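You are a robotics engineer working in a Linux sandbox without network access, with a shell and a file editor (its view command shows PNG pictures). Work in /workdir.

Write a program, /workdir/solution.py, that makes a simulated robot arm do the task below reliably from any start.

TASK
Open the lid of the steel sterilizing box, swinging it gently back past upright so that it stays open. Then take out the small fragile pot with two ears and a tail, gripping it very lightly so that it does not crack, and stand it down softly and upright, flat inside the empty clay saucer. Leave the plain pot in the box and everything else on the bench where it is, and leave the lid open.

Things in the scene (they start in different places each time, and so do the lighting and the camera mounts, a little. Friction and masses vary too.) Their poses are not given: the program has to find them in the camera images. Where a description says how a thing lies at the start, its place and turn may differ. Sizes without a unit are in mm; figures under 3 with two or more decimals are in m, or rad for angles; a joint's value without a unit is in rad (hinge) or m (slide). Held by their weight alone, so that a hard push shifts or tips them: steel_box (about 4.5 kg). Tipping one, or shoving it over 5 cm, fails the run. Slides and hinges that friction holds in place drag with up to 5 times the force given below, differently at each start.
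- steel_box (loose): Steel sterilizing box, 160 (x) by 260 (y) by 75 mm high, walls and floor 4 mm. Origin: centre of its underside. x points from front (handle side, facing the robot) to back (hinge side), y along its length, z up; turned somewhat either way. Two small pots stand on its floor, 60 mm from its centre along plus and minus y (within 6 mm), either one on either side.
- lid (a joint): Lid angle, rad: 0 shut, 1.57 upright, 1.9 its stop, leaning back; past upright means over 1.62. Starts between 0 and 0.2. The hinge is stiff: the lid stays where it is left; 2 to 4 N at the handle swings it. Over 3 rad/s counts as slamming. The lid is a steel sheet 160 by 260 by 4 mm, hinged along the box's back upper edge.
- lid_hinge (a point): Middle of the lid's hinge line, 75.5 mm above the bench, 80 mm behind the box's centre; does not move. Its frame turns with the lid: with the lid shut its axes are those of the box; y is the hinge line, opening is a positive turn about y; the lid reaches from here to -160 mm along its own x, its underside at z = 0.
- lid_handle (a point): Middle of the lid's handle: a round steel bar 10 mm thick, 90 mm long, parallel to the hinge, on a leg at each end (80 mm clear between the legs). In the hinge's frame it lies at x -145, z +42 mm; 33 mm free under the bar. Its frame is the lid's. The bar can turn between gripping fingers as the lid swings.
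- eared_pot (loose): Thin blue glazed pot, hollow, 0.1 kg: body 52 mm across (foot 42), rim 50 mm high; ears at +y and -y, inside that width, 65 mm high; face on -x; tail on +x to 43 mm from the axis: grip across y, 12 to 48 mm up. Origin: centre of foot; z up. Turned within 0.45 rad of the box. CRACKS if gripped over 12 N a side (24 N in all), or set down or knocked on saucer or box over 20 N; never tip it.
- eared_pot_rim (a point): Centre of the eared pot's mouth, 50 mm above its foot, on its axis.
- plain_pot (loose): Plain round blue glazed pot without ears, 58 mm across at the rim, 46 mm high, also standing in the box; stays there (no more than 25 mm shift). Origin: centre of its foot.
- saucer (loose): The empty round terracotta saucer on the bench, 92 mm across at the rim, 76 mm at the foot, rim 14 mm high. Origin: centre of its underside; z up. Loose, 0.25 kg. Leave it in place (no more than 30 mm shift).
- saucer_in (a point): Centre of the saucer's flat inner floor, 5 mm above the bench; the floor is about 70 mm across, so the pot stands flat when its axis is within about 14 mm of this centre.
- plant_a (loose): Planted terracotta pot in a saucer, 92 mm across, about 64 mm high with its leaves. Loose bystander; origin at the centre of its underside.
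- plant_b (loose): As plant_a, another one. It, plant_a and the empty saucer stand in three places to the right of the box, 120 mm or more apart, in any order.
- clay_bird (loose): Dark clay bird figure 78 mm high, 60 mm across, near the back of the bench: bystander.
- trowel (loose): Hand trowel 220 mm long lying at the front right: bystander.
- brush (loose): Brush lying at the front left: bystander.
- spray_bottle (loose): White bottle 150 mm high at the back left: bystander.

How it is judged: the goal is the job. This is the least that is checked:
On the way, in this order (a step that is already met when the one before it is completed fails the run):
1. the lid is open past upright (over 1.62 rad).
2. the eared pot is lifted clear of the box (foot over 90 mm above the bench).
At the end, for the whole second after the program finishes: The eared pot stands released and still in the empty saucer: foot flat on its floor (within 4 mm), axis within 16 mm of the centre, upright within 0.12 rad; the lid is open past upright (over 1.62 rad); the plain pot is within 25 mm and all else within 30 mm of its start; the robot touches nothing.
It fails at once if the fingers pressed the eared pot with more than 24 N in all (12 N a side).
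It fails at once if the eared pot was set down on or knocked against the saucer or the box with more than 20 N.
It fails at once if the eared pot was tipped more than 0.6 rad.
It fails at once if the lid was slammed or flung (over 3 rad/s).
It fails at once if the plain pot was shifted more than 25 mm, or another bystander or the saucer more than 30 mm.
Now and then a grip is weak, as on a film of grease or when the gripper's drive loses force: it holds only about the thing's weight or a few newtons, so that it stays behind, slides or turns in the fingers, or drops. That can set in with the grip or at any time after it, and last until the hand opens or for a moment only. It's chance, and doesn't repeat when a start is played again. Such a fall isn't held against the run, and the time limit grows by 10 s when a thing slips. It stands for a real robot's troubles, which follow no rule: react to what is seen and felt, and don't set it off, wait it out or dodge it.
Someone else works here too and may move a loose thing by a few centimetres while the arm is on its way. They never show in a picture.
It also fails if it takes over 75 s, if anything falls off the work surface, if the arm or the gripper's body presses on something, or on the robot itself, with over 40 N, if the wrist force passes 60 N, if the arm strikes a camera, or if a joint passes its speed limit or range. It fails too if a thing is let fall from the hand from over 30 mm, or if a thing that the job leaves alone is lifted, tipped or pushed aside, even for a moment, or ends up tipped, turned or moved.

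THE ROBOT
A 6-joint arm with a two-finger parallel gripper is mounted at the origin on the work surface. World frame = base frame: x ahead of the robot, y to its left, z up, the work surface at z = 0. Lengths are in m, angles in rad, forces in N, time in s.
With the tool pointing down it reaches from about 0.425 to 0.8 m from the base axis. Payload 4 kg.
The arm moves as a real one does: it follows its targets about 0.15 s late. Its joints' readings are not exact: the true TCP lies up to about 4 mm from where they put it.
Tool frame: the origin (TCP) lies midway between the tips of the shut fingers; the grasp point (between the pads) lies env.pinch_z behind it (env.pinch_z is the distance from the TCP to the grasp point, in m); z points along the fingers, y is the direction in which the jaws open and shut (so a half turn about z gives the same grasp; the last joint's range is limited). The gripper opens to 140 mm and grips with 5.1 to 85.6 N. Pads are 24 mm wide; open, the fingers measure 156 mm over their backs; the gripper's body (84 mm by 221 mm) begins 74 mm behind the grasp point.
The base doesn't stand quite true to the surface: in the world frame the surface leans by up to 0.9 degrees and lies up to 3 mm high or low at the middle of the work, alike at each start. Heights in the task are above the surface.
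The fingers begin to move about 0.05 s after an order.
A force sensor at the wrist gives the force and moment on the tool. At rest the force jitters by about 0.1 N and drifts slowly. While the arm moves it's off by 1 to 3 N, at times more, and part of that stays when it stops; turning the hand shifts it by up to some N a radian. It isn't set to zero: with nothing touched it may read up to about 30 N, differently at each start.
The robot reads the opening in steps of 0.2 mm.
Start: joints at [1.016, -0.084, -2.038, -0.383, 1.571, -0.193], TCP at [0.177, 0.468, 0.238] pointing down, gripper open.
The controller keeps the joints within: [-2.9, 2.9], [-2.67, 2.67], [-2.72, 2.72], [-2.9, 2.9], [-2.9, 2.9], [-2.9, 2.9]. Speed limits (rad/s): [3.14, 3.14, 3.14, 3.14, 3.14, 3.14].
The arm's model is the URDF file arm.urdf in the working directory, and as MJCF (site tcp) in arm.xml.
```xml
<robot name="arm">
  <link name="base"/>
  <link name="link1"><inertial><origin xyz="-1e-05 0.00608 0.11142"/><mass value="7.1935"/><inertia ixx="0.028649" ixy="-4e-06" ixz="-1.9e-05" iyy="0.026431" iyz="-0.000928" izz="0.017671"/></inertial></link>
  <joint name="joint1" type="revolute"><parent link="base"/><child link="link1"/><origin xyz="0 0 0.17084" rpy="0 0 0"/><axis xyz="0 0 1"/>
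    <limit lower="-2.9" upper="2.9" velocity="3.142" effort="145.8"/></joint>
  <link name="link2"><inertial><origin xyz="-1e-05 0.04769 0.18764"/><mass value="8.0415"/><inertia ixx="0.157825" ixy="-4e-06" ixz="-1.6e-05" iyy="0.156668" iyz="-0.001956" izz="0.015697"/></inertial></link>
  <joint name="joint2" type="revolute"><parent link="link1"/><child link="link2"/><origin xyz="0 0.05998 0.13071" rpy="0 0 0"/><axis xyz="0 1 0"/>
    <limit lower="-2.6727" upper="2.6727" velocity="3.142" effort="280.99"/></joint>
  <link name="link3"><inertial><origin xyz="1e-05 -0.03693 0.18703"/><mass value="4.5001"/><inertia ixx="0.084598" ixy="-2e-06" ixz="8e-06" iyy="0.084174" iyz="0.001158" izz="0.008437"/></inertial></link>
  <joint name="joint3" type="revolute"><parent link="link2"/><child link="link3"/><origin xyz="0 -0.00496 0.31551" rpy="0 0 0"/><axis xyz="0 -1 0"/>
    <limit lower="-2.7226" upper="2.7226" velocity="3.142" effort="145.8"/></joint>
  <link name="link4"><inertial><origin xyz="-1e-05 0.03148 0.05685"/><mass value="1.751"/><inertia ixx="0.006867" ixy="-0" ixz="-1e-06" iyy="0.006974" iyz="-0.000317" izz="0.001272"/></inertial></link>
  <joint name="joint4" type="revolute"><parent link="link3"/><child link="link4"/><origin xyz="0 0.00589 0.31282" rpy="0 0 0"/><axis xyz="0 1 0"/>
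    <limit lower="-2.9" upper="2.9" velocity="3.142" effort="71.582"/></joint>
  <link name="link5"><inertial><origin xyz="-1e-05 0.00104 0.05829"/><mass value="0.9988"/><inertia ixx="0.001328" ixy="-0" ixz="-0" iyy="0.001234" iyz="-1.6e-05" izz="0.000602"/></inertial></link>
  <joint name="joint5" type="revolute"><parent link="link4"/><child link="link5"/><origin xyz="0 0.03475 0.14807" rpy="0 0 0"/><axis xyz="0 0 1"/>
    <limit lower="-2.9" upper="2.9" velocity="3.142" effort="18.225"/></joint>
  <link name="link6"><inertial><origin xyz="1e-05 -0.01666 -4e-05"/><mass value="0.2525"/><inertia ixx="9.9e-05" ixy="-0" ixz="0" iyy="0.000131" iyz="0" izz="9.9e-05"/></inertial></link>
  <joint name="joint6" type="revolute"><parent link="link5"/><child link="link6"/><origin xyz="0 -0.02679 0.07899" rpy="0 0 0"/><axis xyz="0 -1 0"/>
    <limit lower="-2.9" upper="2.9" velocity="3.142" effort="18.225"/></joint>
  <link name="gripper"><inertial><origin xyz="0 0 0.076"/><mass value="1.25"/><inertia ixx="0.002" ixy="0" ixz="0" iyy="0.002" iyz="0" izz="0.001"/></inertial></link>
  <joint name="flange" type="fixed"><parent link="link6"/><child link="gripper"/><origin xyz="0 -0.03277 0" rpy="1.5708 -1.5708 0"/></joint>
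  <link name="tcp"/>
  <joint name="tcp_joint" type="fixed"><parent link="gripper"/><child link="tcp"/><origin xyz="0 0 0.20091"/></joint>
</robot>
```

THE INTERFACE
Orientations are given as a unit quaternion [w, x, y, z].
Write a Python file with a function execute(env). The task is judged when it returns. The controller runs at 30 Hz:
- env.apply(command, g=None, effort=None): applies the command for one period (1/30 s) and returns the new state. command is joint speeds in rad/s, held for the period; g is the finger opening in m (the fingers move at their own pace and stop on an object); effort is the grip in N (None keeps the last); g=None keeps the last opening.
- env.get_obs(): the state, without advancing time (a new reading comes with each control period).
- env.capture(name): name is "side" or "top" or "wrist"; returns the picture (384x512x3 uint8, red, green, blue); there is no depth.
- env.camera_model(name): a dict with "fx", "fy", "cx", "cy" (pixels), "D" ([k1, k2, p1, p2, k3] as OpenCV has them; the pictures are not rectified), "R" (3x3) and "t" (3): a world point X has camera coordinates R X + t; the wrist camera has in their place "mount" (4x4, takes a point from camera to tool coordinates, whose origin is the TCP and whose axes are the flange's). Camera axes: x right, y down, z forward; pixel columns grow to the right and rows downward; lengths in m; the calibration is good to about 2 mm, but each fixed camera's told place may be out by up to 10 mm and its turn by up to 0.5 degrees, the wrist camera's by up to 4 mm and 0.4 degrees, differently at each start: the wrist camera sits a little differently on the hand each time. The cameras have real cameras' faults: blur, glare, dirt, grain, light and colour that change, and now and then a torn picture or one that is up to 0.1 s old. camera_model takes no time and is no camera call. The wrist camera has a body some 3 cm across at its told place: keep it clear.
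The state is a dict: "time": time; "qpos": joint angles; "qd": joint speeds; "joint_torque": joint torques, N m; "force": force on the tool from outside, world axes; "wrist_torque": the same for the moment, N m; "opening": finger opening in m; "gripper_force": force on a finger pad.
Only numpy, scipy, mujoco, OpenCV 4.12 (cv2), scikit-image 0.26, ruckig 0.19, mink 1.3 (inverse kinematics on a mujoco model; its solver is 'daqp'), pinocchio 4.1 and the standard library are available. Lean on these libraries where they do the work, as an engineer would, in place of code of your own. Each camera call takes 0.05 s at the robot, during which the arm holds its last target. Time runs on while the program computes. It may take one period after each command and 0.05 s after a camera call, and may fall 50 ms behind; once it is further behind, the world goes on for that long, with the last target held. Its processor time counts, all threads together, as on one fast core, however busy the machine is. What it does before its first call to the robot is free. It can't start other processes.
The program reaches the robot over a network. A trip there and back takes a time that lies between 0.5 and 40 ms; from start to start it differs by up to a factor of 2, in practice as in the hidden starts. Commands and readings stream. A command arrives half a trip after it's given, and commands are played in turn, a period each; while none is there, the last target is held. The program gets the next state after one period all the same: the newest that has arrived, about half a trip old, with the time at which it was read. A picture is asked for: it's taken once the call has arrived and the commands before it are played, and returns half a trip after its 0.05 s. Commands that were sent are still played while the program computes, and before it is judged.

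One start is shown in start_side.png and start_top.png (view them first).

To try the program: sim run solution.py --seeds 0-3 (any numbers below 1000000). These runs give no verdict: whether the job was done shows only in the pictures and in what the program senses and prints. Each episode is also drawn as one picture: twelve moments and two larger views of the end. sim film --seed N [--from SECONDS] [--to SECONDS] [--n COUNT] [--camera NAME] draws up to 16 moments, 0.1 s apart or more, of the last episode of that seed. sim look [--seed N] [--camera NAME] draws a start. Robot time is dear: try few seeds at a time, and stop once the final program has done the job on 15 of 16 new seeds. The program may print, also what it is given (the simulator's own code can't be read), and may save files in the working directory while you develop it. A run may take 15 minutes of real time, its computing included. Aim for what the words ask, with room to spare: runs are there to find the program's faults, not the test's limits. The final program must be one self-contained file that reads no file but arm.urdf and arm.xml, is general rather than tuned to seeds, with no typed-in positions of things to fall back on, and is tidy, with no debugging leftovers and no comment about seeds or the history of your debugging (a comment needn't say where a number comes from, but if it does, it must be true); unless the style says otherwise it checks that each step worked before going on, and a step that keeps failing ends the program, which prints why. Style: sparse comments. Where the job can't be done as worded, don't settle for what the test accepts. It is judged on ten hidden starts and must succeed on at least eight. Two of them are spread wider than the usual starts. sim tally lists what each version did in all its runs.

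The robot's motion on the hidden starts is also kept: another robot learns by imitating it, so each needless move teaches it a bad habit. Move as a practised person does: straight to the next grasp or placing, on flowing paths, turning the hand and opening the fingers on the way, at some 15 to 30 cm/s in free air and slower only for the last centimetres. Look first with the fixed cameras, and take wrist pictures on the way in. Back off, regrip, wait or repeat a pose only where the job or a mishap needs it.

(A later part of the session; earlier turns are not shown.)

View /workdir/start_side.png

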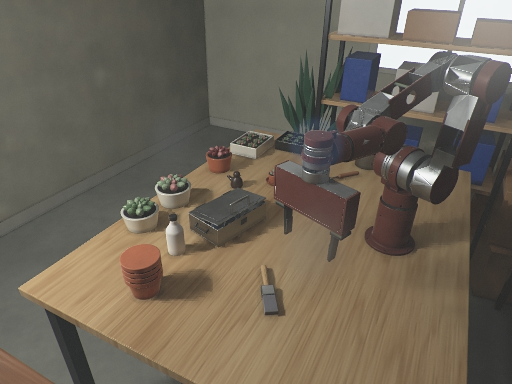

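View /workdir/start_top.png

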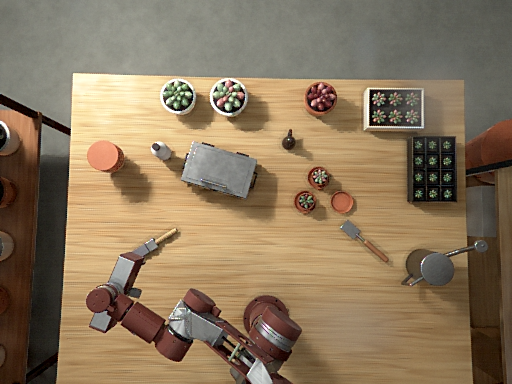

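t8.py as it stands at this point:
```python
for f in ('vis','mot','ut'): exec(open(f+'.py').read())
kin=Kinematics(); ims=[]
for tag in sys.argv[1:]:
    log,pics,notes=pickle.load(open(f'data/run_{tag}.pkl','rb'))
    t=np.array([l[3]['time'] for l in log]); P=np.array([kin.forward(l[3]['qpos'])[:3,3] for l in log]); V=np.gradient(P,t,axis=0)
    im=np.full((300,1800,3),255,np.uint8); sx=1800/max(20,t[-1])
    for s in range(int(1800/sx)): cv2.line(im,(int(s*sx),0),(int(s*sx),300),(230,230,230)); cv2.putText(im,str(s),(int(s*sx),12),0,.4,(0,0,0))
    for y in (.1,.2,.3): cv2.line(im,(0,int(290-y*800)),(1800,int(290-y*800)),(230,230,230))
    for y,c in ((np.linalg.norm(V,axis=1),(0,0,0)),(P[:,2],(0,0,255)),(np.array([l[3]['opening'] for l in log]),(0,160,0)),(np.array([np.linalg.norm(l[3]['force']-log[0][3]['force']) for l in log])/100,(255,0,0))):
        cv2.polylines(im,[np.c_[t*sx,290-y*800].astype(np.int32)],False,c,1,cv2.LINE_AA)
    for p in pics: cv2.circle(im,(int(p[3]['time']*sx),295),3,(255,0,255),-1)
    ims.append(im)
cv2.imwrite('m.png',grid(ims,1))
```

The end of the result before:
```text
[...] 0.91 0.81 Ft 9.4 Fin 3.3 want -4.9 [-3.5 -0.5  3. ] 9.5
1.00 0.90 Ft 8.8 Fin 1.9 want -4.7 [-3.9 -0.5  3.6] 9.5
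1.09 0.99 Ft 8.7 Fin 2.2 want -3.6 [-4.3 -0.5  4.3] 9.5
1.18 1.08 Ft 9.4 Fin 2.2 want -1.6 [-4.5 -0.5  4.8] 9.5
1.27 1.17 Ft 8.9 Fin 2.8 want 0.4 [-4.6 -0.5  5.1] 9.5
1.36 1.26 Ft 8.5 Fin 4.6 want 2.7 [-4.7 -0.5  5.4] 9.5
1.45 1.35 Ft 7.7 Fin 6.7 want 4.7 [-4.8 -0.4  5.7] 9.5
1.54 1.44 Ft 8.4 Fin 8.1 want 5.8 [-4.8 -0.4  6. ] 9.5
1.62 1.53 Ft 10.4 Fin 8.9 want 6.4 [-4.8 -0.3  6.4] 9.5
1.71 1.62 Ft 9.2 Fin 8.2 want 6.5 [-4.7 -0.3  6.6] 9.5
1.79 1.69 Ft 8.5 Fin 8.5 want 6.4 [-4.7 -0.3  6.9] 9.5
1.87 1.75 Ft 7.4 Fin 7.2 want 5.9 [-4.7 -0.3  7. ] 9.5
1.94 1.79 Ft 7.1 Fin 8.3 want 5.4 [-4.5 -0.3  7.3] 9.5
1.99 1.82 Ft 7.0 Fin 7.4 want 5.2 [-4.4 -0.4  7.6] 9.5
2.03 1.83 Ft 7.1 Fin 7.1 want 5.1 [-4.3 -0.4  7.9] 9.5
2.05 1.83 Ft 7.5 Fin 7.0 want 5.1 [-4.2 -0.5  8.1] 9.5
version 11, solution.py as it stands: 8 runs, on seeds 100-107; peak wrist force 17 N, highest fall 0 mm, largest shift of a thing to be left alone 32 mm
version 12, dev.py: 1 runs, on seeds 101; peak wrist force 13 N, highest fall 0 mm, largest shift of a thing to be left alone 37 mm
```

```bash
cd /workdir; cut -c1-330 out.txt; python t8.py 530745; cp $(grep -o '/workdir/pics/\S*' out.txt) m2.png
```

View /workdir/m2.png

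View /workdir/m.png

```text
seed 101: ran (20.21 s, 0.06 s of it while the program computed)
  peaks (forces smoothed over 0.04 s; joint_speed as a share of its limit): {'wrist_N': 13.31, 'joint_speed': 0.53}
  printed:
    0.00 survey [0.5641 0.1511 0.0001 0.4707 0.0978] 0.8158 [0.5686 0.1451 0.0002 0.4744 0.0554] 0.75 2.9036
    0.00 saucer [ 0.5476 -0.2791  0.014 ] 0.1426 0.0452 1.0
    1.72 box [0.5678 0.1546 0.0002 0.4779 0.0271] 0.7606
    2.42 box [0.5675 0.152  0.0018 0.4779 0.0449] 0.8438
    3.27 box [0.5679 0.1518 0.0022 0.4811 0.0392] 0.8421
    6.74 lid [ 0.0079  0.0015  0.0002 -0.006   1.7794] 0.7746
    7.64 pots [Pot(foot=array([0.6126, 0.0977, 0.004 ]), heading=np.float64(0.6311425961841198), mark=np.float64(0.9657378569663664), glaze=np.float32(0.23808935)), Pot(foot=array([0.5455, 0.2084, 0.004 ]), heading=np.float64(0.4811425961841188), mark=np.float64(0.3124602035227535), glaze=np.float32(0.24166235))]
    7.64 best 0.55 (array([0.6138, 0.0984, 0.0216, 0.4811, 0.    , 0.12  ]), 0.07) 0.0124
    8.93 open box [0.5718 0.1532 0.0055 0.4863 1.7733] 0.7692
    8.93 pots [Pot(foot=array([0.6031, 0.0964, 0.004 ]), heading=np.float64(0.3811425961841196), mark=np.float64(1.0827159967186621), glaze=np.float32(0.2721811)), Pot(foot=array([0.5394, 0.2094, 0.004 ]), heading=np.float64(0.4811425961841188), mark=np.float64(0.05025601387023926), glaze=np.float32(0.3030437))]
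    8.93 best 0.0337 (array([0.6044, 0.0969, 0.0216, 0.3811, 0.    , 0.12  ]), 0.08) 0.0118
    9.13 pots [Pot(foot=array([0.6026, 0.0994, 0.004 ]), heading=np.float64(0.3362940379765516), mark=np.float64(1.1760752280906241), glaze=np.float32(0.26240575)), Pot(foot=array([0.539 , 0.2101, 0.004 ]), heading=np.float64(0.48629403797655085), mark=np.float64(0.0008379870795756675), glaze=np.float32(0.32056543))]
    9.13 best 0.0001 (array([0.6039, 0.0998, 0.0216, 0.3363, 0.    , 0.12  ]), 0.08) 0.0149
    10.93 held 0.2601 0.0248 0.85 0.0514 5.7285
    11.36 slide 0.0 0.0062
    11.36 best 0.0 (array([ 0.5478, -0.2783,  0.0229, -0.299 ,  0.    ,  0.12  ]), 0.072) 0.058
    12.93 held 0.4574 0.0258 0.75 0.0514 5.3071
    12.93 saucer [ 0.5451 -0.2794  0.    ] 1.0
    13.72 held 0.4828 0.0258 0.75 0.0514 5.3074
    13.72 saucer [ 0.5427 -0.2788  0.    ] 0.4167
    14.02 held 0.4867 0.0261 0.7 0.0514 5.3071
    14.02 saucer [ 0.6346 -0.1881  0.    ] 0.6833
    15.02 held 0.4748 0.0261 0.7 0.0514 6.1954
    15.02 saucer [ 0.5417 -0.2804  0.    ] 0.4
    16.05 held 0.4955 0.0262 0.7 0.0514 5.3069
    16.05 saucer [ 0.542  -0.2766  0.    ] 0.35
    17.61 touch 0.0016 4.1139
    18.84 saucer [ 0.5415 -0.277   0.    ] 0.5333
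    18.84 result [0.001  0.0002 0.004 ] 0.0268 0.9833
    Done: the lid is open and the eared pot stands in the saucer.
    tag 530745 drag 8.9 max grip 7.347870604535274
seed 101 drawn, picture: /workdir/pics/film_54_101.png
1 run
```

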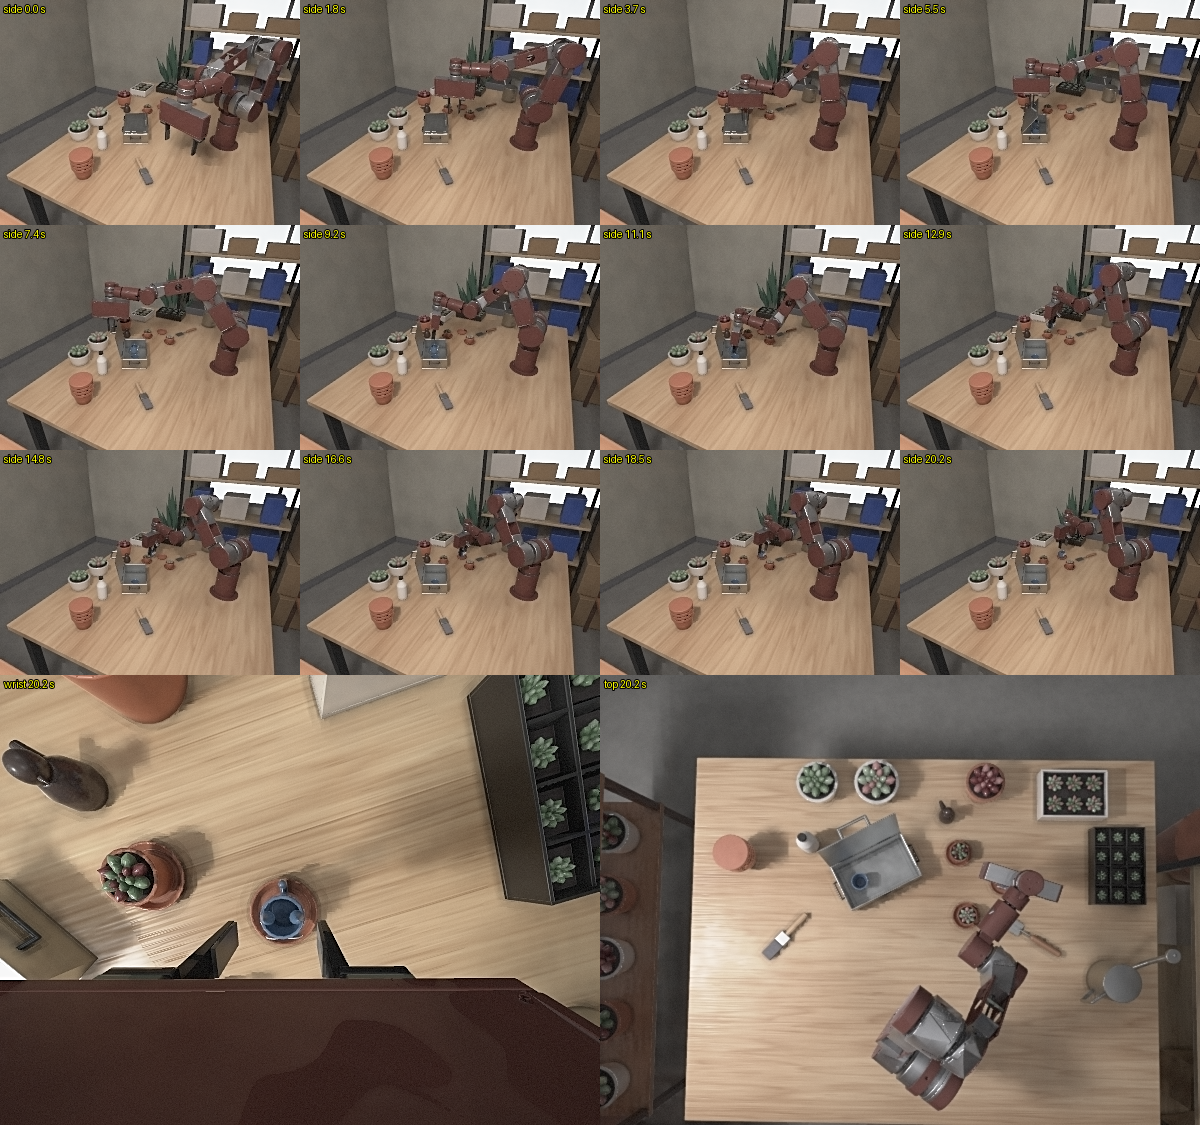

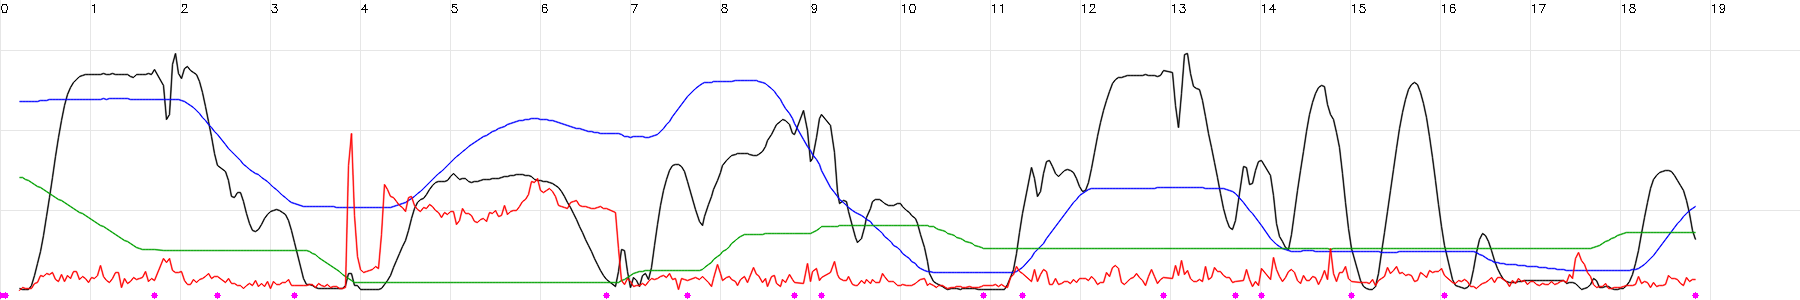

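```bash
cd /workdir; python - <<'E'
import pickle,glob,numpy as np
np.set_printoptions(precision=1,suppress=True,linewidth=200)
B=np.arange(.4,2.01,.2); print(B)
for f in sorted(glob.glob('data/run_*')):
    log,pics,notes=pickle.load(open(f,'rb')); A=np.array([n[2:7] for n in notes if n[0]=='arc']); box=[n for n in notes if n[0]=='swing'][0][3]
    if len(A)>100: continue
    m=lambda v:np.array([v[abs(A[:,0]-b)<.1].mean() for b in B])
    H=A[:,2]*np.sin(A[:,0])+A[:,3]*np.cos(A[:,0]); V=A[:,2]*np.cos(A[:,0])-A[:,3]*np.sin(A[:,0])
    print(f[-10:-4],'r%.2f'%np.hypot(*box[:2]),'drag %.1f'%m(A[:,2])[4],'err',m(A[:,3]-A[:,4]),'mu%',m(100*H/(44-V)).round())
E
```

```text
[0.4 0.6 0.8 1.  1.2 1.4 1.6 1.8 2. ]
002529 r0.53 drag 8.4 err [ 0.8  4.  -5.   6.8  0.6 -2.7 -2.  -1.8 -1.3] mu% [ 3. 13. -2. 21. 19. 18. 17. 13.  9.]
018822 r0.64 drag 8.7 err [ 2.5  9.  -0.9  7.1  3.  -1.8 -1.8  0.1 -1.6] mu% [ 6. 23.  7. 21. 21. 19. 16. 12. 10.]
072507 r0.59 drag 5.5 err [-3.   9.4 -2.   6.6  4.6 -0.9 -2.6 -2.3 -0.9] mu% [-6. 21.  2. 15. 15. 14. 12. 10.  7.]
154028 r0.64 drag 8.7 err [-2.9 -7.6 -3.2 -4.3 -3.4  0.2  0.2 -0.1  1. ] mu% [ 2.  7. 21. 19. 19. 18. 20. 23. 19.]
228032 r0.49 drag 8.4 err [ 0.4  6.2 -2.8  3.8  2.5 -3.9 -3.1 -3.3 -2.8] mu% [ 1. 18.  5. 17. 20. 19. 18. 16. 11.]
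312323 r0.51 drag 8.6 err [-4.2  7.5 -0.5  1.5  3.5 -3.6 -3.3 -0.9 -1.9] mu% [-8. 20.  7. 13. 21. 22. 18. 12. 10.]
314228 r0.63 drag 5.5 err [-3.2  8.7 -6.4  6.1  2.9 -1.4 -3.3 -1.7 -1.6] mu% [-6. 20. -8. 16. 13. 13. 11. 10.  7.]
364283 r0.64 drag 9.6 err [ 2.4  8.3 -1.3  7.1  2.6 -2.9 -2.8 -0.6 -1.6] mu% [ 5. 21.  7. 23. 23. 22. 17. 13. 10.]
398304 r0.64 drag 5.6 err [-3.   7.3 -6.7  3.2  2.6 -2.7 -4.5 -2.8 -0.9] mu% [-6. 18. -8. 12. 14. 13. 12. 11.  6.]
444761 r0.54 drag 0.8 err [-1.6  0.3 -3.5  7.6  0.8  3.4 -3.2 -2.1 -1. ] mu% [-3.  4. -3. 20.  1. 20. 17. 14.  9.]
530745 r0.59 drag 9.1 err [1.8 8.7 6.4 6.9 3.5 2.1 2.3 1.6 2.2] mu% [ 6. 22. 19. 21. 22. 19. 17. 12.  6.]
632574 r0.57 drag 8.5 err [-2.3 -7.5  3.8 -8.9 -2.6  3.4  4.7  3.5  1.9] mu% [ 3.  7. 29. 13. 18. 19. 19. 19. 18.]
671010 r0.64 drag 8.8 err [ 2.4  9.5 -0.4  8.7  3.3 -1.7 -1.5  0.  -0.8] mu% [ 5. 25.  7. 23. 21. 18. 17. 11.  9.]
673842 r0.56 drag 5.8 err [ 0.1  7.5  4.6 -2.7  1.7 -2.4 -3.2 -1.2  0.4] mu% [ 1. 17. 13.  2. 13. 12. 11.  8.  4.]
691365 r0.60 drag 8.9 err [ 1.8  9.9  4.3  2.3  5.8  0.8 -1.1  0.2 -0.3] mu% [ 4. 25. 16. 16. 22. 18. 18. 12.  9.]
834024 r0.62 drag 8.8 err [-1.5  8.5  5.5  0.9  4.9 -0.5 -0.6  0.3 -0.4] mu% [-2. 22. 19. 14. 22. 19. 15. 12.  8.]
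889783 r0.63 drag 5.4 err [-0.8  9.3 -5.6  6.9  2.2 -1.4 -2.3 -0.2 -1. ] mu% [-1. 21. -8. 15. 13. 10.  9.  6.  5.]
```

```bash
cd /workdir && cat build.py && cat job.py
```

```bash
cd /workdir && cat vis.py
```

```bash
cd /workdir && cat mot.py rec.py ends.py t6.py; sim tally | tail -30
```

```text
import re,sys
vis,mot,job=(open(f+'.py').read() for f in ('vis','mot','job'))
head='''"""Open the steel box's lid, take out the eared pot and stand it in the empty saucer."""
from collections import namedtuple

import cv2
import mink
import mujoco
import numpy as np
import ruckig
from scipy.spatial.transform import Rotation

# The things, in m. BOX_X and BOX_Y are half sizes; the bar is given in the hinge's frame.
BOX_X, BOX_Y, BOX_H, FLOOR_Z = 0.080, 0.130, 0.075, 0.004
HINGE_Z, LID_LEN, LID_T = 0.0755, 0.160, 0.004
BAR_X, BAR_Z = -0.145, 0.042
POT_R, POT_H, TAIL_Z = 0.026, 0.050, 0.035
SAUCER_R, SAUCER_H, SAUCER_FLOOR_Z = 0.046, 0.014, 0.005

# The robot.
DT = 1 / 30
START_JOINTS = np.array([1.016, -0.084, -2.038, -0.383, 1.571, -0.193])
JOINT_RANGE = np.array([2.85, 2.62, 2.68, 2.85, 2.85, 2.85])
MAX_OPENING, MAX_JOINT_SPEED = 0.14, 2.7
BODY_ROW = 260  # the gripper's body fills the wrist picture from this row down
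DOWN = np.diag([1.0, -1.0, -1.0])

# The way the job is done.
TRAVEL_SPEED, TURN_SPEEDS, CREEP = 0.27, (1.9, 0.6, 0.6), 0.012
BAR_DEPTH, LID_OPEN = 0.021, 1.83
HANDLE_GRIP, HANDLE_GRIP_LIGHT, POT_GRIP, POT_GRIP_FIRM = 16.0, 11.0, 5.3, 8.0
GRASP_Z, HOVER_Z, CARRY_Z = 0.029, 0.092, 0.11
POT_LEAN = 0.12  # keeps the wrist camera clear of the open lid

Pot = namedtuple("Pot", "foot heading mark glaze")


'''
s=head+vis[vis.index('def rot_z'):]+'\n\n'+mot[mot.index('def hand_rotation'):]+job
s=s.replace("self.saucer + [0, 0, 0.005]","self.saucer + [0, 0, SAUCER_FLOOR_Z]")
open('dev.py','w').write(s+open('rec.py').read())
s=re.sub(r'(?m)^ *(dbg2?|note)\(.*\n','',s)
s=re.sub(r'\n{4,}','\n\n\n',s)
open('solution.py','w').write(s)


def ring(centre, radius, count=16):
    a = np.linspace(0, 2 * np.pi, count, endpoint=False)
    return centre + radius * np.stack([np.cos(a), np.sin(a), 0 * a], 1)


def describe_pot(view, rim, contrast, heading, span):
    """A pot's mark is high if it has a tail and ears; its heading is that of the tail, if one shows."""
    foot = rim - [0, 0, POT_H]
    direction, tail = find_tail(view, foot, heading, span)
    tail = max(tail, 0) / max(contrast, 0.01)
    heading = direction if tail > 0.2 else heading
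    return Pot(foot, heading, tail + find_ears(view, foot, heading, 0.5), mouth_blueness(view, rim))


def is_empty(view, rim):
    """Whether a saucer shows clay rather than a plant inside its rim."""
    rgb, seen = view.sample(view.project(np.array([ring(rim, radius, 24) for radius in (0.012, 0.025, 0.06)])))
    inside, outside = redness(rgb[:2][seen[:2]]), redness(rgb[2][seen[2]])
    return min(len(inside), len(outside)) > 3 and np.percentile(inside, 25) > np.median(outside) + 0.02


def box_points(box):
    """Points on the lid, its handle, the box's rim and its two carrying grips."""
    xs, ys = np.linspace(-BOX_X, BOX_X, 10), np.linspace(-BOX_Y, BOX_Y, 15)
    lid = [(x - BOX_X, y, 0) for x in xs for y in ys]
    lid += [(BAR_X, y, z) for y in (-0.045, 0, 0.045) for z in (0.02, BAR_Z)]
    body = [(x, side * y, BOX_H) for x in xs for side in (-1, 1) for y in (BOX_Y - 0.004, BOX_Y)]
    body += [(side * (BOX_X - 0.002), y, BOX_H) for y in ys for side in (-1, 1)]
    body += [(x, side * (BOX_Y + 0.022), 0.05) for x in (-0.035, -0.012, 0.012, 0.035) for side in (-1, 1)]
    return np.concatenate([lid_to_world(box, lid), box_to_world(box, body)])


def clearance(pose, opening, points):
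    """Least distance to the points from the two fingers, a held pot, the gripper's body, the camera and the wrist."""
    finger = opening / 2 + 0.005
    centres = np.array([(0, finger, -0.045), (0, -finger, -0.045), (0.008, 0, -0.012), (0, 0, -0.143),
                        (0.077, 0.0215, -0.182), (0, 0, -0.25)])
    halves = np.array([(0.012, 0.005, 0.045), (0.012, 0.005, 0.045), (0.035, 0.02, 0.03), (0.042, 0.111, 0.058),
                       (0.018, 0.018, 0.018), (0.045, 0.045, 0.05)])
    beyond = abs(((points - pose[:3]) @ hand_rotation(pose))[:, None] - centres) - halves
    return (np.linalg.norm(np.maximum(beyond, 0), axis=-1) + np.minimum(beyond.max(-1), 0)).min()


def handle_pose(box):
    """Jaws across the bar; the hand leans only where the arm's reach asks for it."""
    bar = lid_to_world(box, [BAR_X, 0, BAR_Z])
    lean = np.interp(np.hypot(*bar[:2]), [0.38, 0.47, 0.72, 0.82], [-0.25, 0, 0, 0.16])
    pose = np.r_[bar, box[3] + np.pi / 2, -lean, 0]
    pose[:3] += BAR_DEPTH * hand_rotation(pose)[:, 2]
    return pose


class Failure(Exception):
    pass


class Job:
    """The box is (x, y, z, yaw, lid angle); pots and saucer are given by the centre of their foot."""

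    def __init__(self, env):
        self.robot = Robot(env, Kinematics())
        self.box = self.box_from_side = self.saucer = None
        self.plants = []
        self.pot = self.plain = self.heading = None
        self.gripped = self.held = None
        self.untouched, self.glaze = True, None
        self.goal = None

    def run(self):
        self.retry("find the box and the empty saucer", self.survey)
        self.retry("open the lid", self.open_lid)
        self.retry("stand the eared pot in the saucer", self.move_pot)

    def retry(self, what, step, attempts=4):
        for _ in range(attempts):
            try:
                return step()
            except Failure as trouble:
                print(f"{self.robot.obs['time']:.1f} s: {trouble}")
        raise Failure(f"could not {what}")

    # Seeing

    def survey(self):
        top, side = self.robot.look("top"), self.robot.look("side")
        box, contrast = find_box([top, side])
        from_top, top_quality = fit_edges(top, box_edges, box, [0.015, 0.015, 0.001, 0.06, 0.01])
        if top_quality > 0.55:
            box = from_top
        from_side, side_quality = fit_edges(side, box_edges, box, [0.015, 0.015, 0.002, 0.03, 0.05])
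        dbg('survey', from_top, top_quality, from_side, side_quality, contrast)
        if contrast < 0.6 or max(top_quality, side_quality) < 0.45:
            raise Failure("no box in the fixed cameras' pictures")
        self.box_from_side = from_side
        self.box = np.r_[(box[:2] + from_side[:2]) / 2, 0, (box[3] + from_side[3]) / 2, np.clip(from_side[4], 0, 0.2)]

        def beside_box(grid):
            reach = np.hypot(grid[..., 0], grid[..., 1])
            return (reach > 0.36) & (reach < 0.82) & (grid[..., 1] < self.box[1] - 0.1)

        # The empty saucer is red all over; the two planted ones only at their edge.
        right_side = np.array([0.52, -0.2, SAUCER_H])
        (centre, contrast), *plants = find_discs(top, redness, right_side, 0.34, 0.044, 3, beside_box)
        centre, radius, seen = fit_rim(top, redness, centre, SAUCER_R)
        dbg('saucer', centre, contrast, radius, seen)
        if contrast < 0.05 or seen < 0.4 or abs(radius - SAUCER_R) > 0.007:
            raise Failure("no empty saucer in the top picture")
        self.saucer = centre * [1, 1, 0]
        self.plants = [plant * [1, 1, 0] for plant, _ in plants]

    def see_box(self):
        """Update the box from a wrist picture. Returns how far its handle moved, or None if unseen."""
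        fit, quality = refit_box(self.robot.look(), self.box)
        dbg('box', fit, quality)
        if quality < 0.55:
            return None
        before, change = handle_pose(self.box), fit[4] - self.box[4]
        self.box = np.r_[fit[:2], 0, fit[3], max(self.box[4] + change * (0.25 if abs(change) < 0.06 else 0.7), 0)]
        return np.linalg.norm(handle_pose(self.box)[:2] - before[:2])

    def see_lid(self, angles):
        """The lid's angle in a side picture, or None if unseen."""
        view = self.robot.look("side")
        fits = [fit_edges(view, box_edges, np.r_[place[:4], angle], [0.012, 0.012, 0.002, 0.02, 0.07],
                          [0.05, 0.05, 0.002, 0.05, 0.3])
                for angle in angles for place in (self.box_from_side, self.box)]
        fit, quality = max(fits, key=lambda fit: fit[1])
        dbg('lid', fit - np.r_[self.box_from_side[:4], 0], quality)
        return np.clip(fit[4], 0, 1.9) if quality > 0.5 else None

    def in_box(self, points, margin=0.0):
        local = (points - self.box[:3]) @ rot_z(self.box[3])
        return (abs(local[..., 0]) < BOX_X + margin) & (abs(local[..., 1]) < BOX_Y + margin)

    def see_pots(self, view):
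        """Update both pots from a wrist picture. Returns how far the eared one moved, or None if unsure."""
        if not self.untouched:
            return self.see_pot_again(view)
        pots = []
        centre = self.box[:3] + [0, 0, FLOOR_Z + POT_H]
        for rim, contrast in find_discs(view, blueness, centre, 0.17, POT_R, 3, lambda grid: self.in_box(grid, 0.015)):
            rim, radius, seen = fit_rim(view, blueness, rim, POT_R)
            if contrast > 0.06 and seen > 0.7 and 0.019 < radius < 0.033:
                pots.append(describe_pot(view, rim, contrast, self.box[3], 0.6))
        bluest = max((pot.glaze for pot in pots), default=0)
        pots = sorted((pot for pot in pots if pot.glaze >= min(0.4 * bluest, bluest)), key=lambda pot: -pot.mark)
        dbg('pots', pots)
        if not pots:
            return None
        shift = np.inf if self.pot is None else np.linalg.norm(pots[0].foot - self.pot)
        rival = pots[1].mark if len(pots) > 1 else 0.25 if shift < 0.04 else 0.45
        if pots[0].mark < max(rival + 0.15, 0.3):
            return None
        self.pot, self.heading, self.glaze = pots[0].foot, pots[0].heading, pots[0].glaze
        if len(pots) > 1 and self.in_box(pots[1].foot, -0.02):
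            self.plain = pots[1].foot
        return shift

    def see_pot_again(self, view):
        """Find the eared pot by its glaze after a mishap. Returns how far it moved, or None unless it clearly stands."""
        for rim, contrast in find_discs(view, blueness, np.r_[self.pot[:2], FLOOR_Z + POT_H], 0.17, POT_R, 4):
            rim, radius, seen = fit_rim(view, blueness, rim, POT_R)
            pot = describe_pot(view, rim, contrast, self.box[3], np.pi)
            dbg('again', pot, contrast, radius, seen)
            is_plain = self.plain is not None and np.linalg.norm(pot.foot - self.plain) < 0.035
            if contrast > 0.08 and pot.glaze > 0.4 * self.glaze and not is_plain:
                shift, self.pot, self.heading = np.linalg.norm(pot.foot - self.pot), pot.foot, pot.heading
                return shift if seen > 0.85 and 0.019 < radius < 0.033 and pot.mark > 0.45 else None
        return None

    def held_foot(self):
        return self.robot.tool[:3] @ np.r_[self.held, 1]

    def see_held(self, view):
        """Update the pot's place in the hand. Returns whether it has slid down, and so looks smaller."""
        tool = view.tool
        expected = tool[:3] @ np.r_[self.gripped, 1] + [0, 0, POT_H]
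        (rim, contrast), = find_discs(view, blueness, expected, 0.02, POT_R, 1)
        rim, radius, seen = fit_rim(view, blueness, rim, POT_R)
        dbg('held', contrast, radius, seen, self.robot.obs['opening'], self.robot.obs['gripper_force'])
        if contrast < 0.04 or seen < 0.4:
            return False
        # Inside the box the glaze mirrors the steel, and the rim's size cannot be trusted.
        slid = radius < 0.95 * POT_R and not self.in_box(rim, 0.04)
        if slid:
            rim = view.eye + (rim - view.eye) * min(POT_R / radius, 1.28)
        self.held = (rim - [0, 0, POT_H] - tool[:3, 3]) @ tool[:3, :3]
        return slid

    def see_saucer(self, view, pot):
        """Update the saucer from a wrist picture. Returns how far it moved, or None if unseen."""
        view.hide(np.r_[ring(pot, 0.026), ring(pot + [0, 0, POT_H], 0.03)])
        last = self.saucer + [0, 0, SAUCER_H]
        best, centre = 0.3, None
        for start in [last] + [start for start, _ in find_discs(view, redness, last, 0.09, 0.044, 2)]:
            rim, radius, seen = fit_rim(view, redness, start, SAUCER_R)
            near = np.linalg.norm(rim - last) < 0.04
            if seen > best and abs(radius - SAUCER_R) < 0.004 and (near or is_empty(view, rim)):
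                best, centre = seen, rim * [1, 1, 0]
        dbg('saucer', centre, best)
        if centre is None:
            return None
        shift, self.saucer = np.linalg.norm(centre - self.saucer), centre
        return shift

    # Planning

    def obstacles(self):
        points = [box_points(self.box)] + [ring(plant + [0, 0, 0.055], 0.035) for plant in self.plants]
        if self.plain is not None:
            points.append(ring(self.plain + [0, 0, 0.046], 0.029))
        return np.concatenate(points)

    def strain(self, pose, points):
        """Cost of a pose for nearing the joints' limits, or for its forearm nearing the points."""
        kin = self.robot.kin
        q, error = kin.inverse(pose, self.robot.q, 15)
        wrist, elbow = (kin.config.data.body(name).xpos for name in ("link6", "link4"))
        forearm = elbow + np.linspace(-0.1, 1, 7)[:, None] * (wrist - elbow)
        gap = np.linalg.norm(points[:, None] - forearm, axis=-1).min() - 0.06
        return (1000 * error + 20 * max(abs(q[2]) - 2.56, 0.4 - abs(q[2]), 0) + 50 * max(abs(q[5]) - 2.7, 0)
                + 100 * max(0.015 - gap, 0))

    def best_option(self, options):
        """The cheapest of several (cost, pose, opening), counting nearness to obstacles and joint limits."""
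        points = self.obstacles()
        costs = [cost + 200 * max(0.012 - clearance(pose, opening, points), 0) for cost, pose, opening in options]
        best, choice = np.inf, None
        for k in np.argsort(costs)[:12]:
            if costs[k] >= best:
                break
            total = costs[k] + self.strain(options[k][1], points)
            if total < best:
                best, choice = total, options[k]
        dbg('best', best, choice[1:], clearance(choice[1], choice[2], points))
        return choice[1:]

    def plan_grasp(self):
        heading = self.heading - np.pi * np.round((self.heading - self.box[3]) / np.pi)
        options = []
        for turn in np.arange(-0.6, 0.61, 0.15):
            for lean in (0.04, POT_LEAN, 0.22, 0.32):
                pose = np.r_[self.pot + [0, 0, GRASP_Z], heading + turn, 0, lean]
                pose[:3] += self.robot.env.pinch_z * hand_rotation(pose)[:, 2]
                cost = abs(turn) + 2 * abs(lean - POT_LEAN)
                options += [(cost, pose, 0.08), (cost + 0.4, pose, 0.07)]
        return self.best_option(options)

    def place_pose(self, yaw):
        pose = np.r_[self.saucer + [0, 0, 0.005], yaw, self.robot.pose[4:]]
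        pose[:3] -= hand_rotation(pose) @ self.held
        return pose

    # Moving

    def head_for(self, goal, z):
        """Start toward goal at height z, curving round the open lid if it is in the way."""
        robot, start, points = self.robot, self.robot.pose, box_points(self.box)

        def gaps(a, b, count=14):
            return (clearance(np.r_[pose[:2], z, pose[3:]], 0.06, points) for pose in np.linspace(a, b, count))
< truncated lines 308-309 >
...margin = min(0.018, *gaps(start, goal, 2)) - 0.003

        def clear(a, b):
            return all(gap > margin for gap in gaps(a, b))

        if not clear(start, goal):
            vias = [np.r_[box_to_world(self.box, [x, y, 0]), yaw, start[4:]] for x in (0, -0.04, -0.08)
                    for y in (-0.2, -0.26, -0.32) for yaw in np.linspace(start[3], goal[3], 3)]
            vias.sort(key=lambda via: np.linalg.norm((via - start)[:2]) + np.linalg.norm((via - goal)[:2]))
            via = next((via for via in vias if clear(via, goal) and clear(start, via)), None)
            dbg('via', via)
            if via is None:
                self.rise(self.above_handle() + 0.03)
            else:
                robot.travel(via)
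                robot.until(lambda: clear(robot.pose, goal))
        robot.travel(goal)

    def rise(self, z):
        if self.robot.pose[2] < z:
            self.robot.level(z, 0.15)
            self.robot.until(lambda: self.robot.height.time_left < 0.15)

    def descend(self, z, speed, limit, exit_speed=0.0):
        """Lower the hand to z; stop and return False if it meets a force over limit on the way."""
        robot = self.robot
        robot.level(z, speed, exit_speed)
        rest = robot.force(8)[2]
        robot.until(lambda: robot.height.time_left < DT or robot.force()[2] - rest > limit)
        if robot.force()[2] - rest > limit:
            robot.halt()
            return False
        return True

    def line_up(self, look, tolerance):
        """Look and correct until a picture confirms where the hand is heading. Returns whether one did."""
        for _ in range(5):
            shift = look()
            if shift is not None and shift < tolerance:
                return True
            self.robot.wait(0.1)
            self.robot.until(lambda: self.robot.plane.time_left < DT)
        return False

    # The lid

    def above_handle(self):
        return lid_to_world(self.box, [(BAR_X, 0, BAR_Z), (-LID_LEN, 0, 0)])[:, 2].max() + 0.022

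    def open_lid(self):
        self.reach_handle()
        try:
            self.swing_lid()
        except Failure:
            self.release_handle()
            self.rise(self.above_handle())
            angle = self.see_lid(np.arange(self.box[4], max(self.box[4] - 0.8, -0.1), -0.15))
            self.box[4] = max(self.box[4] - 0.3, 0) if angle is None else angle
            raise
        self.release_handle()

    def aim_at_handle(self):
        shift = self.see_box()
        self.robot.travel(handle_pose(self.box))
        return shift

    def reach_handle(self):
        robot = self.robot
        self.rise(self.above_handle() - 0.005)
        robot.travel(handle_pose(self.box))
        robot.fingers(0.05 if self.box[4] < 0.4 else 0.034, 0.07)
        robot.step()
        if robot.plane.time_left > 1.2:
            robot.until(lambda: robot.plane.time_left < 0.8)
            self.aim_at_handle()
        robot.level(self.above_handle(), 0.13)
        robot.until(lambda: robot.plane.time_left < 0.1)
        if not self.line_up(self.aim_at_handle, 0.012):
            raise Failure("the box does not show clearly in the wrist camera")
        if not self.descend(handle_pose(self.box)[2], 0.1, 9):
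            raise Failure("the fingers met something on the way down to the handle")
        if (self.see_box() or 0) > 0.012:
            raise Failure("the box has been moved")
        robot.travel(handle_pose(self.box))

    def swing_lid(self):
        robot = self.robot
        robot.fingers(0.0, 0.08, HANDLE_GRIP)
        robot.wait(0.17)
        rest = robot.force(4)
        robot.until(lambda: robot.obs["gripper_force"] > 0.6 * HANDLE_GRIP or robot.obs["opening"] < 0.011, 1.0)
        robot.step()
        note('swing', rest, self.box.copy())
        for _ in range(3):
            self.follow_arc(rest)
            angle = self.see_lid([1.8, 1.65]) or self.see_lid([1.8, 1.5])
            if angle is None:
                return
            if angle > 1.72:
                self.box[4] = min(angle, LID_OPEN)
                return
            # The box slid back, so the hinge is further on than thought.
            bar = lid_to_world(self.box, [BAR_X, 0, BAR_Z])
            self.box[4] = angle
            self.box[:2] += (bar - lid_to_world(self.box, [BAR_X, 0, BAR_Z]))[:2]
        raise Failure("the lid does not go past upright")

    def follow_arc(self, rest):
        """Swing the handle round the hinge, steering the force on it so that the box does not slide."""
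        robot, box = self.robot, self.box
        angle = Axes([box[4]], [0.9], [1.6], [8])
        angle.aim([LID_OPEN])
        offset, drag = robot.pose - handle_pose(box), 0.0
        while angle.time_left > 0:
            angle.step()
            box[4] = angle.position[0]
            x, _, z = (robot.tool[:3] @ [0, 0, -BAR_DEPTH, 1] - lid_to_world(box, [0, 0, 0])) @ rot_z(box[3])
            bearing = np.arctan2(z, -x)
            inward, sideways, onward = (rot_z(box[3]) @ rot_y(bearing)).T
            push = rest - robot.force()
            drag += 0.2 * (push @ onward - drag)
            # Pulling away from the hinge early and pressing toward it late spares the box's friction on the bench.
            wanted = max(drag, 0) * np.interp(bearing, [0.3, 0.7, 1.05, 1.25, 1.5], [-0.25, -0.6, -0.5, 0, 0.7])
            # The bar rubs as it turns between the pads, so grip it less once it is pushed rather than pulled.
            robot.effort = np.interp(bearing, [0.7, 1.0], [HANDLE_GRIP, HANDLE_GRIP_LIGHT])
            gain = 0.0006 + 0.0008 * inward[2] ** 2
            offset[:3] += DT * (gain * (wanted - push @ inward) * inward - 0.0006 * (push @ sideways) * sideways)
            dbg2(bearing, box[4], push @ onward, push @ inward, wanted, offset[:3] @ rot_z(box[3]), robot.obs['opening'])
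            robot.follow(handle_pose(box) + offset)
            if not 0.005 < robot.obs["opening"] < 0.016:
                raise Failure("the handle is not in the fingers")
            if np.linalg.norm(push) > 35:
                raise Failure("the lid jams")

    def release_handle(self):
        self.robot.open_from_grip(max(0.024, self.robot.obs["opening"] + 0.006), 0.08)
        self.robot.wait(0.17)

    # The pot

    def move_pot(self):
        if self.pot is None:
            self.pick_out_pot()
        self.reach_pot()
        self.grip_pot()
        try:
            self.robot.watch = self.check_grip
            self.lift_pot()
            self.carry_pot()
            self.set_down()
        finally:
            self.robot.watch = None
            self.release_pot()
        self.check_result()

    def pick_out_pot(self):
        """Come back over the lid's edge, turning the hand, and tell the pots apart on the way."""
        robot, height = self.robot, self.above_handle()
        robot.level(height + 0.005)
        robot.until(lambda: robot.pose[2] > height - 0.025)
        robot.travel(np.r_[self.box[:4], 0, POT_LEAN])
        robot.wait(0.17)
        if self.see_pots(robot.look()) is None:
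            robot.until(lambda: robot.plane.time_left < 0.3)
            if all(self.see_pots(robot.look()) is None for _ in range(4)):
                raise Failure("the eared pot cannot be told from the plain one")

    def head_for_pot(self):
        self.goal, opening = self.plan_grasp()
        self.robot.fingers(opening)
        if self.untouched:
            self.robot.travel(self.goal)
        else:
            self.head_for(self.goal, self.robot.height.goal[0])

    def aim_at_pot(self):
        shift = self.see_pots(self.robot.look())
        self.head_for_pot()
        return shift

    def check_lid(self):
        """Correct the open box's place from above it, and open the lid further if it has fallen short."""
        view = self.robot.look()
        fit, quality = refit_box(view, self.box, 0.06)
        self.robot.step()
        dbg('open box', fit, quality)
        self.see_pots(view)

        def misfit(box):
            x, y, _ = (self.pot - box[:3]) @ rot_z(box[3])
            return np.hypot(x, abs(y) - 0.06)

        if quality > 0.65 and misfit(fit) < misfit(self.box) + 0.008:
            self.box = np.r_[fit[:2], 0, fit[3:]]
        self.head_for_pot()
        if self.box[4] < 1.68:
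            self.box[4] = self.see_lid([1.8, 1.6]) or self.box[4]
        if self.box[4] < 1.68:
            self.open_lid()
            self.pot = None
            raise Failure("the lid had to be opened further")

    def reach_pot(self):
        robot = self.robot
        self.rise(HOVER_Z)
        self.head_for_pot()
        robot.until(lambda: robot.plane.time_left < 0.65)
        robot.level(HOVER_Z)
        robot.until(lambda: robot.plane.time_left < DT)
        if self.untouched:
            self.check_lid()
        robot.until(lambda: robot.pose[2] < HOVER_Z + 0.03)
        if not self.line_up(self.aim_at_pot, 0.01):
            if self.untouched:
                self.pot = None
            raise Failure("no upright eared pot shows in the wrist camera")
        if not self.descend(self.goal[2], 0.1, 5):
            raise Failure("the fingers met something on the way down to the pot")

    def grip_pot(self):
        robot = self.robot
        robot.fingers(0.02, 0.05, POT_GRIP)
        robot.until(lambda: robot.obs["opening"] < 0.056, 1.2)
        robot.until(lambda: robot.obs["gripper_force"] > 0.7 * POT_GRIP, 0.3)
        note('grip')
        tool, self.untouched = robot.tool, False
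        self.gripped = self.held = (self.pot - tool[:3, 3]) @ tool[:3, :3]
        if not 0.046 < robot.obs["opening"] < 0.056:
            self.release_pot()
            raise Failure("the fingers did not close on the pot's body")

    def check_grip(self):
        if self.robot.obs["opening"] > 0.046:
            self.pot = np.r_[self.held_foot()[:2], FLOOR_Z]
        if self.robot.obs["opening"] < 0.03:
            self.robot.plane.brake()
            self.robot.height.brake()
            raise Failure("the pot slipped out of the fingers")

    def carry_height(self):
        return CARRY_Z + self.robot.tool[2, 3] - self.held_foot()[2]

    def lift_pot(self):
        robot, start = self.robot, self.robot.pose
        before = robot.look(hide_fingers=False)
        self.see_held(before)
        rim = self.held + before.tool[2, :3] * POT_H
        robot.level(self.carry_height(), 0.15)
        robot.until(lambda: robot.pose[2] > start[2] + 0.02)
        after = robot.look(hide_fingers=False)
        slide, lifted = slide_between(before, after, rim), after.tool[2, 3] - before.tool[2, 3]
        dbg('slide', slide, lifted)
        if slide > 0.005:
            robot.follow(robot.pose)
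            if slide < lifted - 0.003:
                self.touch_down(start[2] + (robot.pose[2] - start[2]) * slide / lifted)
            raise Failure("the pot slides in the fingers")

    def aim_at_saucer(self):
        robot = self.robot
        view = robot.look(hide_fingers=False)
        if self.see_held(view):
            robot.effort = POT_GRIP_FIRM
        view.hide_fingers(robot.obs["opening"])
        shift = self.see_saucer(view, self.held_foot())
        self.goal = self.place_pose(self.goal[3])
        robot.travel(self.goal)
        return shift

    def carry_pot(self):
        robot, start, height = self.robot, self.robot.pose, self.carry_height()
        yaw = start[3] + np.arctan2(self.saucer[1], self.saucer[0]) - np.arctan2(start[1], start[0])
        self.goal, _ = self.best_option([(0.3 * abs(turn), self.place_pose(yaw + turn), 0.072)
                                         for turn in np.arange(-2.4, 2.41, 0.3)])
        robot.until(lambda: robot.pose[2] > height - 0.04)
        self.head_for(self.goal, height)
        robot.until(lambda: robot.plane.time_left < 0.8)
        self.aim_at_saucer()
        robot.until(lambda: robot.plane.time_left < 0.35)
        robot.level(self.goal[2] + 0.025, 0.15)
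        robot.until(lambda: robot.plane.time_left < DT)
        shift = self.aim_at_saucer()
        if shift is None or shift > 0.012:
            robot.height.brake()
            robot.until(lambda: robot.plane.time_left < 0.15)
            robot.level(self.goal[2] + 0.025, 0.15)
        robot.until(lambda: robot.pose[2] < self.goal[2] + 0.045)

    def touch_down(self, z):
        """Lower the pot, creeping the last millimetres about z, until the wrist feels it stand."""
        robot = self.robot
        robot.effort, rest = POT_GRIP, robot.force(12)[2]
        if robot.pose[2] > z + 0.015 and not self.descend(z + 0.01, 0.1, 5, -CREEP):
            robot.wait(0.15)
            if robot.force(3)[2] - rest > 3.5:
                return
        lowest, felt = max(z - 0.015, 0.015), []
        while robot.pose[2] > lowest + 0.0005:
            robot.level(lowest, CREEP)
            robot.step()
            felt.append(robot.force(1)[2])
            rest = np.median(felt[-12:-3]) if len(felt) > 5 else robot.force(12)[2]
            if robot.force()[2] - rest > 1.8:
                robot.halt()
                robot.wait(0.1)
                dbg('touch', robot.tool[2, 3] - z, robot.force()[2] - rest)
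                if robot.force()[2] - rest > 1.3:
                    return

    def set_down(self):
        robot = self.robot
        for attempts_left in (2, 1, 0):
            confirmed = self.line_up(self.aim_at_saucer, 0.008)
            self.touch_down(self.goal[2])
            note('touch')
            if not attempts_left or (confirmed and robot.tool[2, 3] < self.goal[2] + 0.005):
                return
            # Contact came early: the pot may be on the saucer's rim.
            view = robot.look()
            self.see_saucer(view, self.held_foot())
            if np.linalg.norm((self.held_foot() - self.saucer)[:2]) < 0.01:
                return
            self.rise(self.goal[2] + 0.04)

    def release_pot(self):
        self.robot.open_from_grip(0.072, 0.06)
        self.robot.until(lambda: self.robot.obs["opening"] > 0.064, 1.5)

    def check_result(self):
        robot = self.robot
        robot.level(HOVER_Z + 0.015, 0.15)
        robot.until(lambda: robot.height.time_left < DT)
        for _ in range(4):
            view = robot.look()
            rim, radius, seen = fit_rim(view, blueness, self.pot + [0, 0, POT_H], POT_R)
            if seen > 0.75 and mouth_blueness(view, rim) > 0.25 * self.glaze:
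                self.pot = rim - [0, 0, POT_H]
                shift = self.see_saucer(view, self.pot)
                dbg('result', self.pot - self.saucer, radius, seen)
                if shift is not None and np.linalg.norm((self.pot - self.saucer)[:2]) < 0.012:
                    return
        raise Failure("the pot does not stand in the middle of the saucer")


def execute(env):
    job = Job(env)
    try:
        job.run()
        print("Done: the lid is open and the eared pot stands in the saucer.")
    except Failure as trouble:
        print(f"Stopped: {trouble}.")
```

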